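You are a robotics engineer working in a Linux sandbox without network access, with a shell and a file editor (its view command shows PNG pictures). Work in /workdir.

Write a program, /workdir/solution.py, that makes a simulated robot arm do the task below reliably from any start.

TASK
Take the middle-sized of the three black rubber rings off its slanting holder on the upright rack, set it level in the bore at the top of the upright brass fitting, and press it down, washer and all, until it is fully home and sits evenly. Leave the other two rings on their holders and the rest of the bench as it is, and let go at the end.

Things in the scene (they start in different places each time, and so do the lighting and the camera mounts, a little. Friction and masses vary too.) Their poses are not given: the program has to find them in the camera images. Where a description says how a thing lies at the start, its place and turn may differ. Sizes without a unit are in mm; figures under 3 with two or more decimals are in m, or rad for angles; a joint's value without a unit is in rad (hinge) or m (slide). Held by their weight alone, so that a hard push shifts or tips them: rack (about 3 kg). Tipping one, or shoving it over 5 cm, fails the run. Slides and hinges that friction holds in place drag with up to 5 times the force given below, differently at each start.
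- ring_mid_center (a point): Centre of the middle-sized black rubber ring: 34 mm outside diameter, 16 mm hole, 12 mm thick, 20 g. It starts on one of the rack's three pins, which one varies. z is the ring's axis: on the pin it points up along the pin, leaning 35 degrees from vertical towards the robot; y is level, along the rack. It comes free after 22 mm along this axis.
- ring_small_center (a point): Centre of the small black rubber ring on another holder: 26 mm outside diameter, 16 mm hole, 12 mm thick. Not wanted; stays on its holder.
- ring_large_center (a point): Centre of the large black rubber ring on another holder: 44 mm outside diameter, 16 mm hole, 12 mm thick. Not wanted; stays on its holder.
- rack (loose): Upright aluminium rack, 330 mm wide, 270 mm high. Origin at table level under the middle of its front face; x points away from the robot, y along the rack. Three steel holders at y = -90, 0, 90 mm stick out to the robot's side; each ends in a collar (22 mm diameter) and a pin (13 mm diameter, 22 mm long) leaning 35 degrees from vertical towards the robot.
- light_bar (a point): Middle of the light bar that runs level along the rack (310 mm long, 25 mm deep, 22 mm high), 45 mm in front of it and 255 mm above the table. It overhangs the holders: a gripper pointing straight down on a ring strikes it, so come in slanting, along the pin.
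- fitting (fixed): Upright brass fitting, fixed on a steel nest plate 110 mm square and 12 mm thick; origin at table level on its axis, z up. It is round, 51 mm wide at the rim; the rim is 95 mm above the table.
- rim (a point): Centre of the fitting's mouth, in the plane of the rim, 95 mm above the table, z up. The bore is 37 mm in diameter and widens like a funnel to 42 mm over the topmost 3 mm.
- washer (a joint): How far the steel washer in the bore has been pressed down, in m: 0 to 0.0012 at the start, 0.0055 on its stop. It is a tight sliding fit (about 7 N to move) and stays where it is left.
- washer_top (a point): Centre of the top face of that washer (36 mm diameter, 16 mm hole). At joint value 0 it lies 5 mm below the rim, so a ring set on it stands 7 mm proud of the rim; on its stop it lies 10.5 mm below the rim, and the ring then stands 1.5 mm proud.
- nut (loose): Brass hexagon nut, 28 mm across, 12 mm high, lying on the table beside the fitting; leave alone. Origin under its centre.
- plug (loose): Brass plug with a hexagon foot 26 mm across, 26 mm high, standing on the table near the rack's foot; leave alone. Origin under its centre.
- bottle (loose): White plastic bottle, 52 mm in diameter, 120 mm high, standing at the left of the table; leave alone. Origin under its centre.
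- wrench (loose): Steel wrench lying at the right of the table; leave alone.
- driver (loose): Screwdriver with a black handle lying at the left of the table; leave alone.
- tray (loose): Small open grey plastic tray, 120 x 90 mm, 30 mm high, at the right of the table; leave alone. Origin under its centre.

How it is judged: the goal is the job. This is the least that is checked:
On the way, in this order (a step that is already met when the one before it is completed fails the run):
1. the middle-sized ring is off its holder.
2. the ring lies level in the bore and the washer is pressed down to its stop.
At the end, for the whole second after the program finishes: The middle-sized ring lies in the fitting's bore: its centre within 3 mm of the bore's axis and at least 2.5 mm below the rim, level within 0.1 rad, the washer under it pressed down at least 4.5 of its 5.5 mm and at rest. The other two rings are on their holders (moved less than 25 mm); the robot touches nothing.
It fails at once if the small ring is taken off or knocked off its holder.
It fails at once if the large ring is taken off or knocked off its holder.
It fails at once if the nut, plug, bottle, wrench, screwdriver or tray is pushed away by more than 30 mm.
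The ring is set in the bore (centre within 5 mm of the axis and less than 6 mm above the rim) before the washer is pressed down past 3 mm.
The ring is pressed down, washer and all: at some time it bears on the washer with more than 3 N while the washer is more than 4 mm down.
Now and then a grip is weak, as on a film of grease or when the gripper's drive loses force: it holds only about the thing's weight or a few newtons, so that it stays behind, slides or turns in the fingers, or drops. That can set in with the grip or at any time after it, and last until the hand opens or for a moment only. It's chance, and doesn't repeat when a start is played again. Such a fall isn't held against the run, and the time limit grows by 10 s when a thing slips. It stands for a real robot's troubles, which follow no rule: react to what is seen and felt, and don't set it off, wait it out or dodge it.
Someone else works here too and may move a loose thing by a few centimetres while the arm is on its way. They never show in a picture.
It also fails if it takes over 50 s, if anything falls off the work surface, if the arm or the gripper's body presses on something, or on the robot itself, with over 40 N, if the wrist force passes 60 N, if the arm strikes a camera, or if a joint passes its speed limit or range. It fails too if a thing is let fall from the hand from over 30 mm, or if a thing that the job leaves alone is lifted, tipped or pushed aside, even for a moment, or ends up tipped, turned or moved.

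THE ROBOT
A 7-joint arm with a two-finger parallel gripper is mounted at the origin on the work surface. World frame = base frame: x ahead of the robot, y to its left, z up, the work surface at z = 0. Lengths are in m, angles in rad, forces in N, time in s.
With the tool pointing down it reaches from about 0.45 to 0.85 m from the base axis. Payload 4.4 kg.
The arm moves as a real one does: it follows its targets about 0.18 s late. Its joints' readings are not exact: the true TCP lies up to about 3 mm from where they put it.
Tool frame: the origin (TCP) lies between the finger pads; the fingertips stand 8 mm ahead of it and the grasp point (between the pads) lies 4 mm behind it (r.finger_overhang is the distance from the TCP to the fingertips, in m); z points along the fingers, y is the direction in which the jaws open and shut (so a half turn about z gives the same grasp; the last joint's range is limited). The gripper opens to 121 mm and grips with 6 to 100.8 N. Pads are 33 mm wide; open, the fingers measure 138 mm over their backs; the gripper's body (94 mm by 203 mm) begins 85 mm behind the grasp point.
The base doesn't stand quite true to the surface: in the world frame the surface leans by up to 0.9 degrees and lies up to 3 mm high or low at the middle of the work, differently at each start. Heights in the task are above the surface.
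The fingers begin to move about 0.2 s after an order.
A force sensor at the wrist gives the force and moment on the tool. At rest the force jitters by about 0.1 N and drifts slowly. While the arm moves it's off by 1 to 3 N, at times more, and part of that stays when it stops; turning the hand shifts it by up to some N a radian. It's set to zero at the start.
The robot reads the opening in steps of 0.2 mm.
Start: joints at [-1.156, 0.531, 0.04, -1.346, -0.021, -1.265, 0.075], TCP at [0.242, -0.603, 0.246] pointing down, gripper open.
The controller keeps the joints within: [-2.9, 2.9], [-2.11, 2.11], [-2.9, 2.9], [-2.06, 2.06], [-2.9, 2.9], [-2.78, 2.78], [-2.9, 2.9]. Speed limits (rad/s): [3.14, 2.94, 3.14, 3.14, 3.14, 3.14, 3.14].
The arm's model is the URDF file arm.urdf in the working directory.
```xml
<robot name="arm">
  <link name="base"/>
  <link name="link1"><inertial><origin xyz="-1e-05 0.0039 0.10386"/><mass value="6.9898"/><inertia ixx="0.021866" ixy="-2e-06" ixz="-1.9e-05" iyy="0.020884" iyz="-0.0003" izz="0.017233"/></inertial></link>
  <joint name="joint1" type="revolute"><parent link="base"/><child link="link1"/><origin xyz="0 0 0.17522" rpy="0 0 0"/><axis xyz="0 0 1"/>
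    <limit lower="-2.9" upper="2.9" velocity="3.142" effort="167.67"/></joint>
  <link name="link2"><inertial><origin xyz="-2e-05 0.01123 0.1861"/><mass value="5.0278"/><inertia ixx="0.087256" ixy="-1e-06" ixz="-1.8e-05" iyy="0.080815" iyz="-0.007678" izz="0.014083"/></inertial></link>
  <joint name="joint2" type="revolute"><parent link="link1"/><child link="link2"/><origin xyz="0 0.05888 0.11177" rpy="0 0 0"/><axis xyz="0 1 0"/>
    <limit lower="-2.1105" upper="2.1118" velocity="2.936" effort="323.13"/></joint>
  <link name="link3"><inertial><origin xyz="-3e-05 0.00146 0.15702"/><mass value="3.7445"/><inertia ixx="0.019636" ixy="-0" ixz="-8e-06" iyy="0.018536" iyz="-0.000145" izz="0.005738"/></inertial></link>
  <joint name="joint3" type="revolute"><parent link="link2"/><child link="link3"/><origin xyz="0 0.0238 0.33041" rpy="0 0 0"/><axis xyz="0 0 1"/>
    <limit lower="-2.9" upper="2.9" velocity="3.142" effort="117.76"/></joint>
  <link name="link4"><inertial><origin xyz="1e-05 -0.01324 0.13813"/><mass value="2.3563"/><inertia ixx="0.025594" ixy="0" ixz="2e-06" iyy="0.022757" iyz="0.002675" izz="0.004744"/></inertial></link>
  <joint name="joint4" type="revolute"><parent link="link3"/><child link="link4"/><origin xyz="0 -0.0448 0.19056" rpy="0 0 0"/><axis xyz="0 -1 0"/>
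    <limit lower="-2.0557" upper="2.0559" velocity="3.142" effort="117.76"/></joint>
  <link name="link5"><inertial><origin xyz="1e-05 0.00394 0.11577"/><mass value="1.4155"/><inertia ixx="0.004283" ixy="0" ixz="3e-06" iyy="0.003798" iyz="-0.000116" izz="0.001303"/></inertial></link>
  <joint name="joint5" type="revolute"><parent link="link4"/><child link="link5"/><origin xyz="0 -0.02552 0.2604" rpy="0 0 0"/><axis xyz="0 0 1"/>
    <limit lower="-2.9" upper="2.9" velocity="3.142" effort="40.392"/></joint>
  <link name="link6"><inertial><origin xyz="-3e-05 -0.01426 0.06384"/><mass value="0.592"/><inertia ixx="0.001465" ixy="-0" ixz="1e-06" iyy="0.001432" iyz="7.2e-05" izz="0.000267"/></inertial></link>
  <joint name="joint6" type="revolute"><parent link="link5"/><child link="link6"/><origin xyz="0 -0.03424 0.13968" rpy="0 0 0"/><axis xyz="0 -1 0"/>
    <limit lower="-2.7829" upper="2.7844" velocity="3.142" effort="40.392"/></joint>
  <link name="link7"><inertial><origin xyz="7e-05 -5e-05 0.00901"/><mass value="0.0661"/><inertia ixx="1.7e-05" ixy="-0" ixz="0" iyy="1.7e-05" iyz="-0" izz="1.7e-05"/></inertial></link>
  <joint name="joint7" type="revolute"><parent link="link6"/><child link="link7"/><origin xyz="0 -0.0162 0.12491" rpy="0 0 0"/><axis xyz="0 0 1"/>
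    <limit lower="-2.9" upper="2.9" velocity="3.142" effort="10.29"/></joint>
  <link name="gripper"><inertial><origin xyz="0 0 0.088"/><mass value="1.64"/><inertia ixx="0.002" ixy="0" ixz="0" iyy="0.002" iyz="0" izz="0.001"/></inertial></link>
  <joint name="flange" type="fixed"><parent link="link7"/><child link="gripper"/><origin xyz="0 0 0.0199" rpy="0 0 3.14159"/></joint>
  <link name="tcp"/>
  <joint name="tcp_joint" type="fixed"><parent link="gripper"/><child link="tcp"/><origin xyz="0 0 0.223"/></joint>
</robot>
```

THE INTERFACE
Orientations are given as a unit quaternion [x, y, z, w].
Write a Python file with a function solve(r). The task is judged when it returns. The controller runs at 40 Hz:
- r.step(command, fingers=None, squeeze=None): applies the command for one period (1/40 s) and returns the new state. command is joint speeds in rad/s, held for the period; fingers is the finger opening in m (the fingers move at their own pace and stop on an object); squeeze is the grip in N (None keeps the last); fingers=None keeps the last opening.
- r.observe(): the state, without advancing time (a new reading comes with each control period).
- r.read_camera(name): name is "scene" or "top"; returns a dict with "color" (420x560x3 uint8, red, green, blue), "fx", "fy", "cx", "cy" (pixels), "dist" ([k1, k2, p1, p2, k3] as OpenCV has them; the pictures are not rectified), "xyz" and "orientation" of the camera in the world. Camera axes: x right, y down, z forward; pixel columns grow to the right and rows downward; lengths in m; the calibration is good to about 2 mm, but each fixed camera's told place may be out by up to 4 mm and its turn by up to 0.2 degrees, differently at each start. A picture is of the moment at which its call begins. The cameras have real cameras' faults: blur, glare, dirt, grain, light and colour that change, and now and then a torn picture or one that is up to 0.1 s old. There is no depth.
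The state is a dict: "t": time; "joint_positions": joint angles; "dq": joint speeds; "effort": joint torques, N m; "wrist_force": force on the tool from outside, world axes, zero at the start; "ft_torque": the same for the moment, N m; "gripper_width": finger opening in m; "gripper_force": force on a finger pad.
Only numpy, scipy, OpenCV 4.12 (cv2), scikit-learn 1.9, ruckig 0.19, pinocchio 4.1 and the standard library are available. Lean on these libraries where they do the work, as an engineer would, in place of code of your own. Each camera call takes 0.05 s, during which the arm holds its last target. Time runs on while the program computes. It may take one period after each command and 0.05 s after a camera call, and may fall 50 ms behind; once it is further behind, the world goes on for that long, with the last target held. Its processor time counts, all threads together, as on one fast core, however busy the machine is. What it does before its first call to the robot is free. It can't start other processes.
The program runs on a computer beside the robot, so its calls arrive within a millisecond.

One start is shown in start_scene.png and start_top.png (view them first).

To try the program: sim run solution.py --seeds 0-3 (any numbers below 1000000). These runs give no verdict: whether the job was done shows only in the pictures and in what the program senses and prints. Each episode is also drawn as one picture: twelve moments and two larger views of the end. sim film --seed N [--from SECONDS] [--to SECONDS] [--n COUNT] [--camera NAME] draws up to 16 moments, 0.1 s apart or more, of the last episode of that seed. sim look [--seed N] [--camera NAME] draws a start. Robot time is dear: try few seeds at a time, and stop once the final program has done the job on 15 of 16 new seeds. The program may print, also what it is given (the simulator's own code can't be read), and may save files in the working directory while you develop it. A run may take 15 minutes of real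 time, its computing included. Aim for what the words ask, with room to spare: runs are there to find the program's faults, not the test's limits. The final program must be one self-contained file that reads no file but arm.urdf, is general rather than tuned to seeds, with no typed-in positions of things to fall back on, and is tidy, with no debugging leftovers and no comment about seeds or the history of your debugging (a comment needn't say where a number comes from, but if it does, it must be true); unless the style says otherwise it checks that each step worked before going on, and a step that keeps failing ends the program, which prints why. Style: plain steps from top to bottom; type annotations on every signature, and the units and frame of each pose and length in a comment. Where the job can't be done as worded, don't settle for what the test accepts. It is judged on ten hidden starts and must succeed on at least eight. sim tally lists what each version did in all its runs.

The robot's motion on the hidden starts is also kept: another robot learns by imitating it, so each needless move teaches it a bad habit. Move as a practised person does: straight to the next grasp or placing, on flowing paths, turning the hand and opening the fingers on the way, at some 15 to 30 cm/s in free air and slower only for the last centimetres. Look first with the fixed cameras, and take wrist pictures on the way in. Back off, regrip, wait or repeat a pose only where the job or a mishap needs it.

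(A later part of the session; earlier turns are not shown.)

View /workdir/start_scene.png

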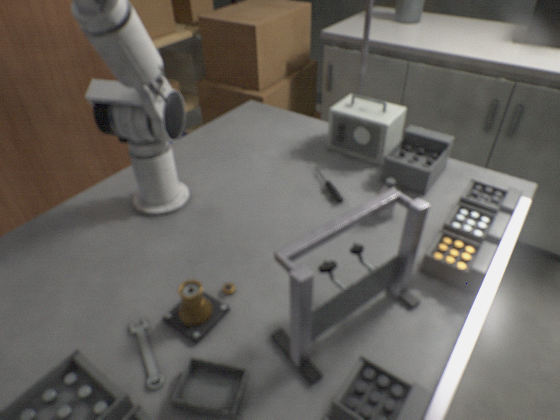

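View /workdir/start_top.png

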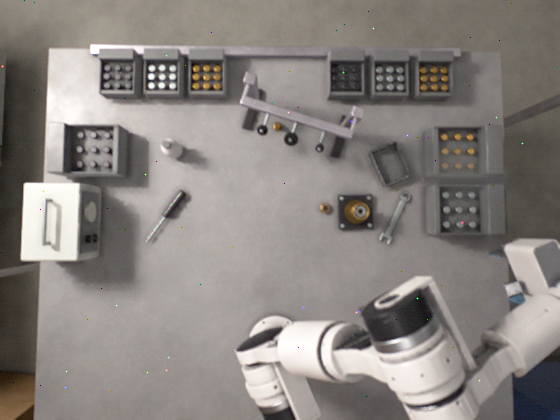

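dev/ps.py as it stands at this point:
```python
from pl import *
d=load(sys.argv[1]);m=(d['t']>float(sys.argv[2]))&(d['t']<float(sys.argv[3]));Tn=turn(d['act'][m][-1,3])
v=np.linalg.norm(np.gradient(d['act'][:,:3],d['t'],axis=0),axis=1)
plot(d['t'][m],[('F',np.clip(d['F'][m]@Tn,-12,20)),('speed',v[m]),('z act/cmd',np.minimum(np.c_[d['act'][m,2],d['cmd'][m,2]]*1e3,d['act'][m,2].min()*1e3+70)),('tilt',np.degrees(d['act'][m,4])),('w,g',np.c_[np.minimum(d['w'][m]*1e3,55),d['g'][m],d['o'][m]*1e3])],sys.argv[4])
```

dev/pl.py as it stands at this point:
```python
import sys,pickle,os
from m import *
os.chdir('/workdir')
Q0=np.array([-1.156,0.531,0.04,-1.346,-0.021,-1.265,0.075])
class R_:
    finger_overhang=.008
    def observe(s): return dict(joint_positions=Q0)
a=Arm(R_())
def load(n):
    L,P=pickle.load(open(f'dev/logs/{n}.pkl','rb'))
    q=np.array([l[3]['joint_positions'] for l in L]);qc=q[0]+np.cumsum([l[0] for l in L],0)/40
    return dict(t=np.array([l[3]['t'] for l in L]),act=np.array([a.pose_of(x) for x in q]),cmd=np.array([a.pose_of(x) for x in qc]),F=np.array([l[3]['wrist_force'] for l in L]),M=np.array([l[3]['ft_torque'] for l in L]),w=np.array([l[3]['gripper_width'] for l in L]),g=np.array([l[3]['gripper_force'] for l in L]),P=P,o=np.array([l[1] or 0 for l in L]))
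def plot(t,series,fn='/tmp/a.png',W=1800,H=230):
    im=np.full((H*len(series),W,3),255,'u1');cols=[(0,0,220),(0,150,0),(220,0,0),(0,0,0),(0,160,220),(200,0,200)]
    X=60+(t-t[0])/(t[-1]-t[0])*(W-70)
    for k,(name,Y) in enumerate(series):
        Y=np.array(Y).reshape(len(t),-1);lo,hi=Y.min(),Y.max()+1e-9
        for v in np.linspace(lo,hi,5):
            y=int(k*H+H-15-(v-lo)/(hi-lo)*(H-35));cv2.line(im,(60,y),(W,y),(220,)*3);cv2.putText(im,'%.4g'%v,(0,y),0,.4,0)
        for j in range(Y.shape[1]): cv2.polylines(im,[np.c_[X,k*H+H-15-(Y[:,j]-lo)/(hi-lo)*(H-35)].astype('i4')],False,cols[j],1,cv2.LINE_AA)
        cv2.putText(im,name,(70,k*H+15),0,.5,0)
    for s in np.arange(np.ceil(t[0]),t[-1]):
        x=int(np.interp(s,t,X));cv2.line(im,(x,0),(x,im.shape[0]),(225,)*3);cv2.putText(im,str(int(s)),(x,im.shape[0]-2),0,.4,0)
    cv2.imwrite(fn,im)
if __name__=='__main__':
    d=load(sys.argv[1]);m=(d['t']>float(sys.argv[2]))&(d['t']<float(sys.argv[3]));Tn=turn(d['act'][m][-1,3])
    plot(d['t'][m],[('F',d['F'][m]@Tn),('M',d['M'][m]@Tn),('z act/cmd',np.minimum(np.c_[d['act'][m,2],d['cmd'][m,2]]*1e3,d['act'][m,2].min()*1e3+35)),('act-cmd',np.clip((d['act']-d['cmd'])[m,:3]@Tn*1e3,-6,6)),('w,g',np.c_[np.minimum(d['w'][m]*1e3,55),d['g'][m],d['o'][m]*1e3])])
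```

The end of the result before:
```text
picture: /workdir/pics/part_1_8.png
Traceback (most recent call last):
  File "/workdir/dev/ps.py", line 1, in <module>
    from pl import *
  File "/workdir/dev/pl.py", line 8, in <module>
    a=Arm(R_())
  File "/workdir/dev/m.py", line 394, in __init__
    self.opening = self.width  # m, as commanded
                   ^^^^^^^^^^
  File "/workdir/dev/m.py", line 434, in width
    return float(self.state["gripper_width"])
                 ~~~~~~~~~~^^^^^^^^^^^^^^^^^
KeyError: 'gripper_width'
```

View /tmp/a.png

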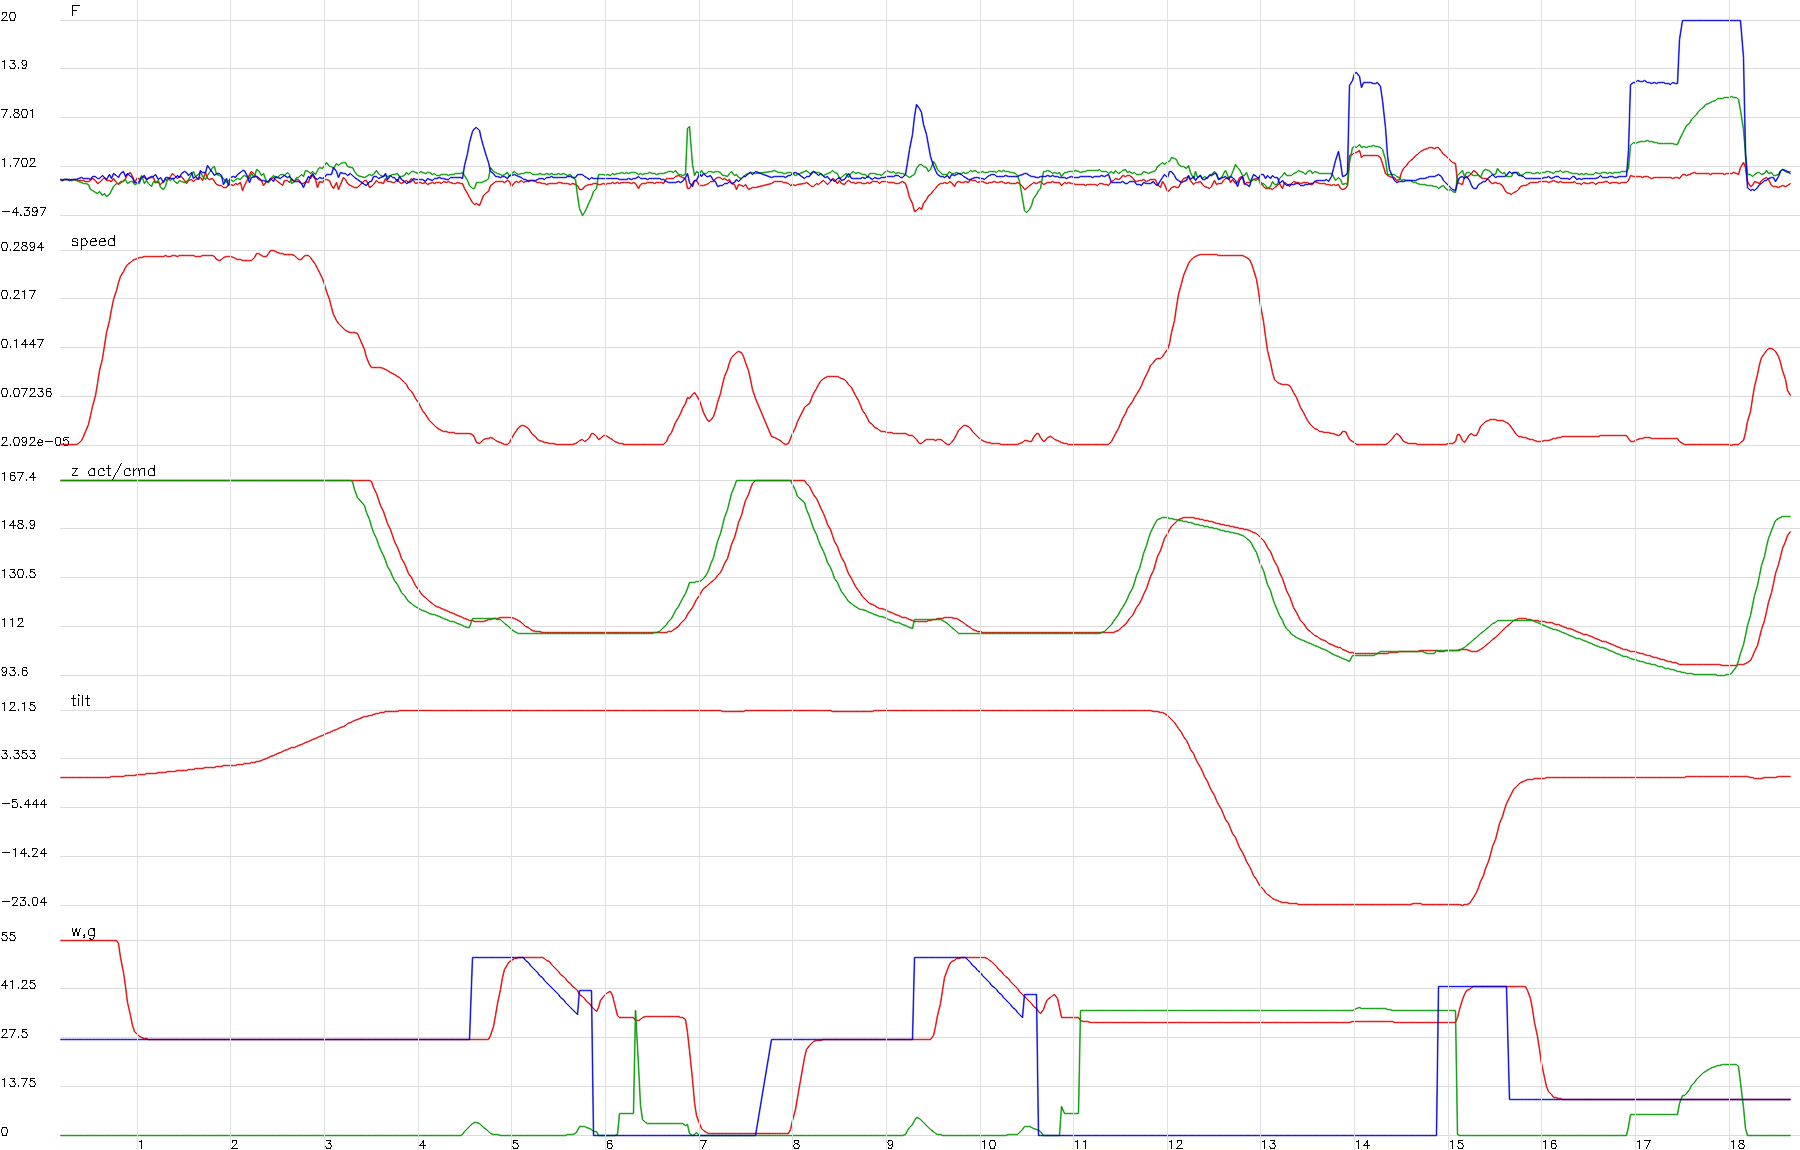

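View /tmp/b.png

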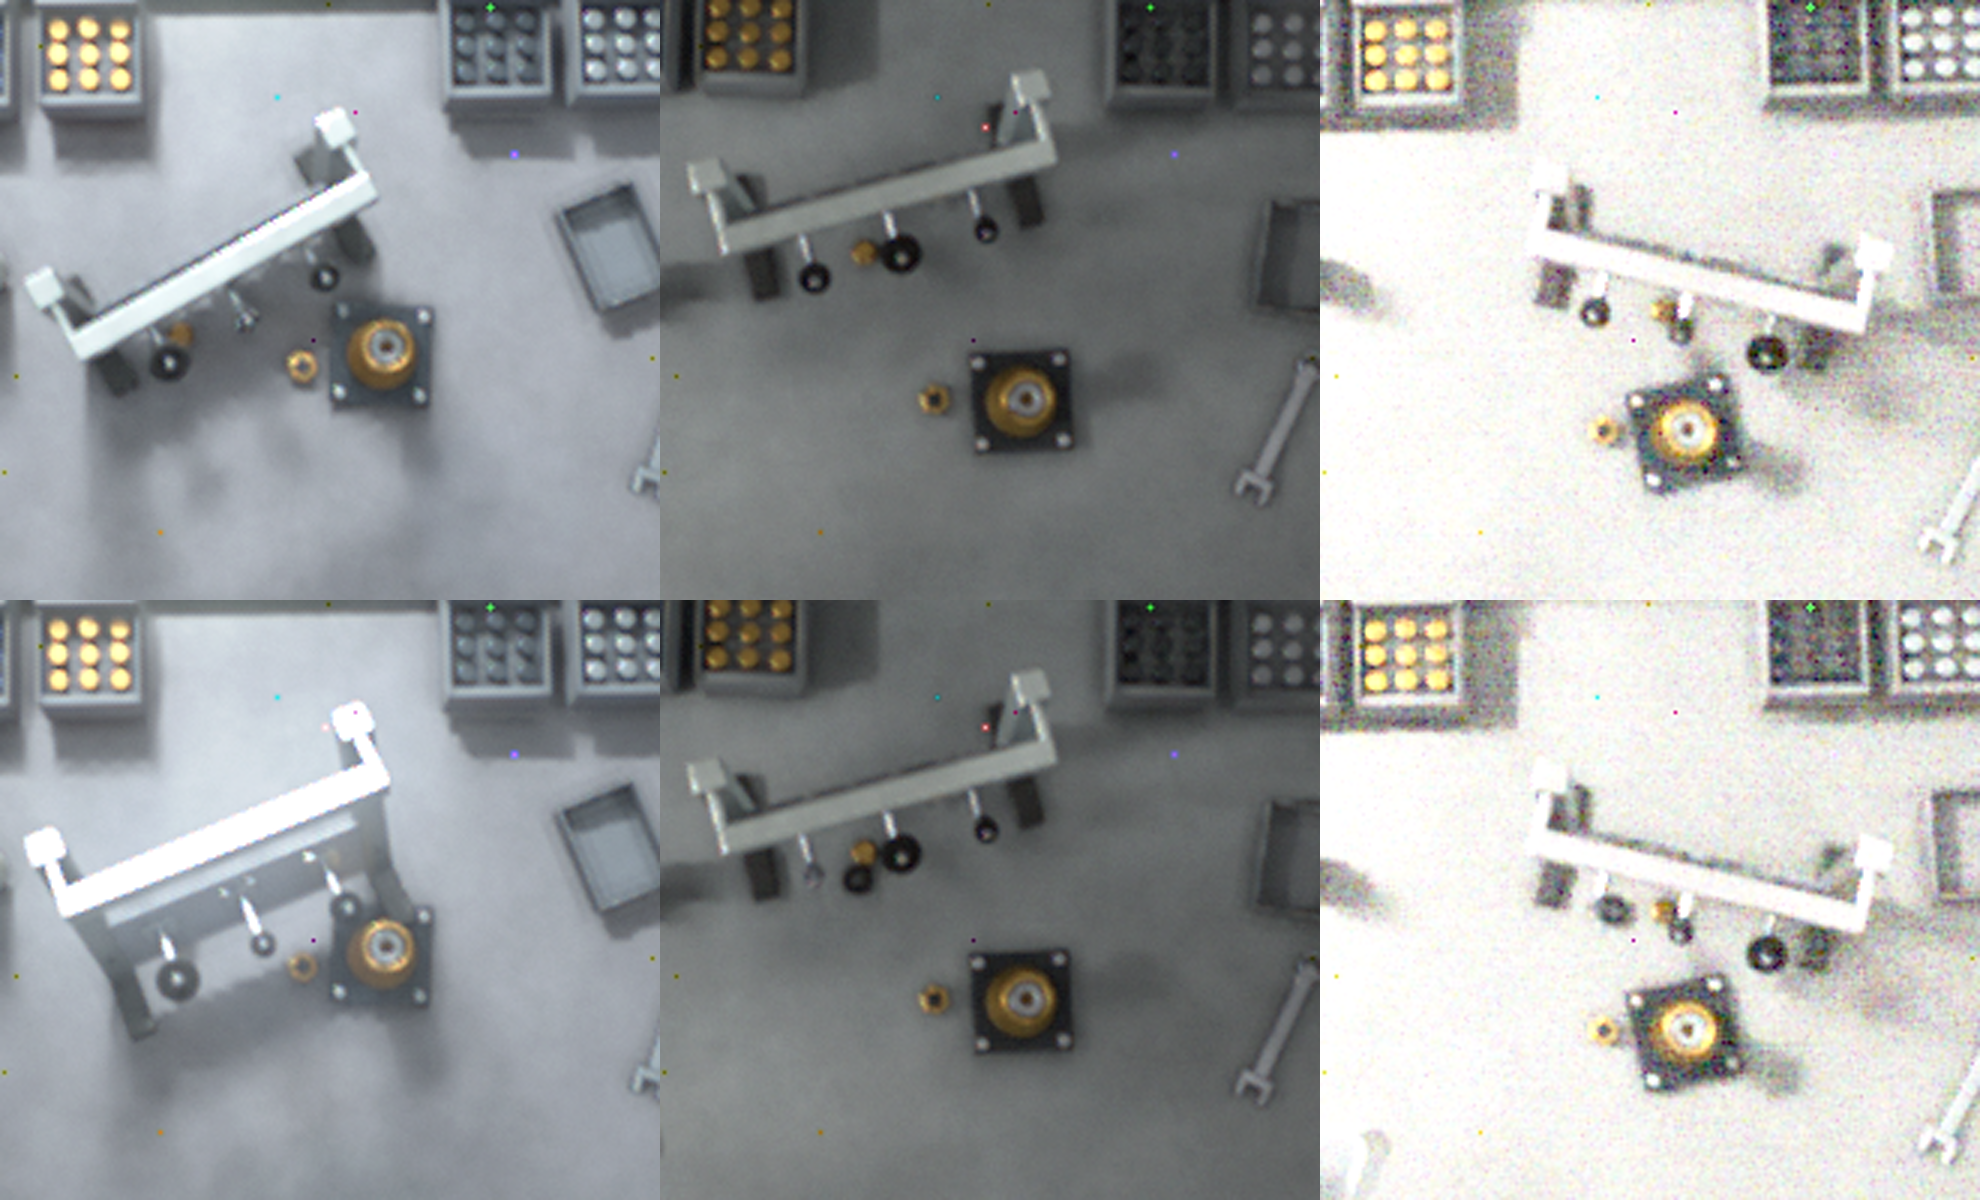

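```bash
cd /workdir/dev; sed -i 's/dict(joint_positions=Q0)/dict(joint_positions=Q0,gripper_width=.12)/' pl.py; python ps.py 0.4118 3.5 9.5 /tmp/a.png
```

View /tmp/a.png

View /workdir/pics/part_1_8.png

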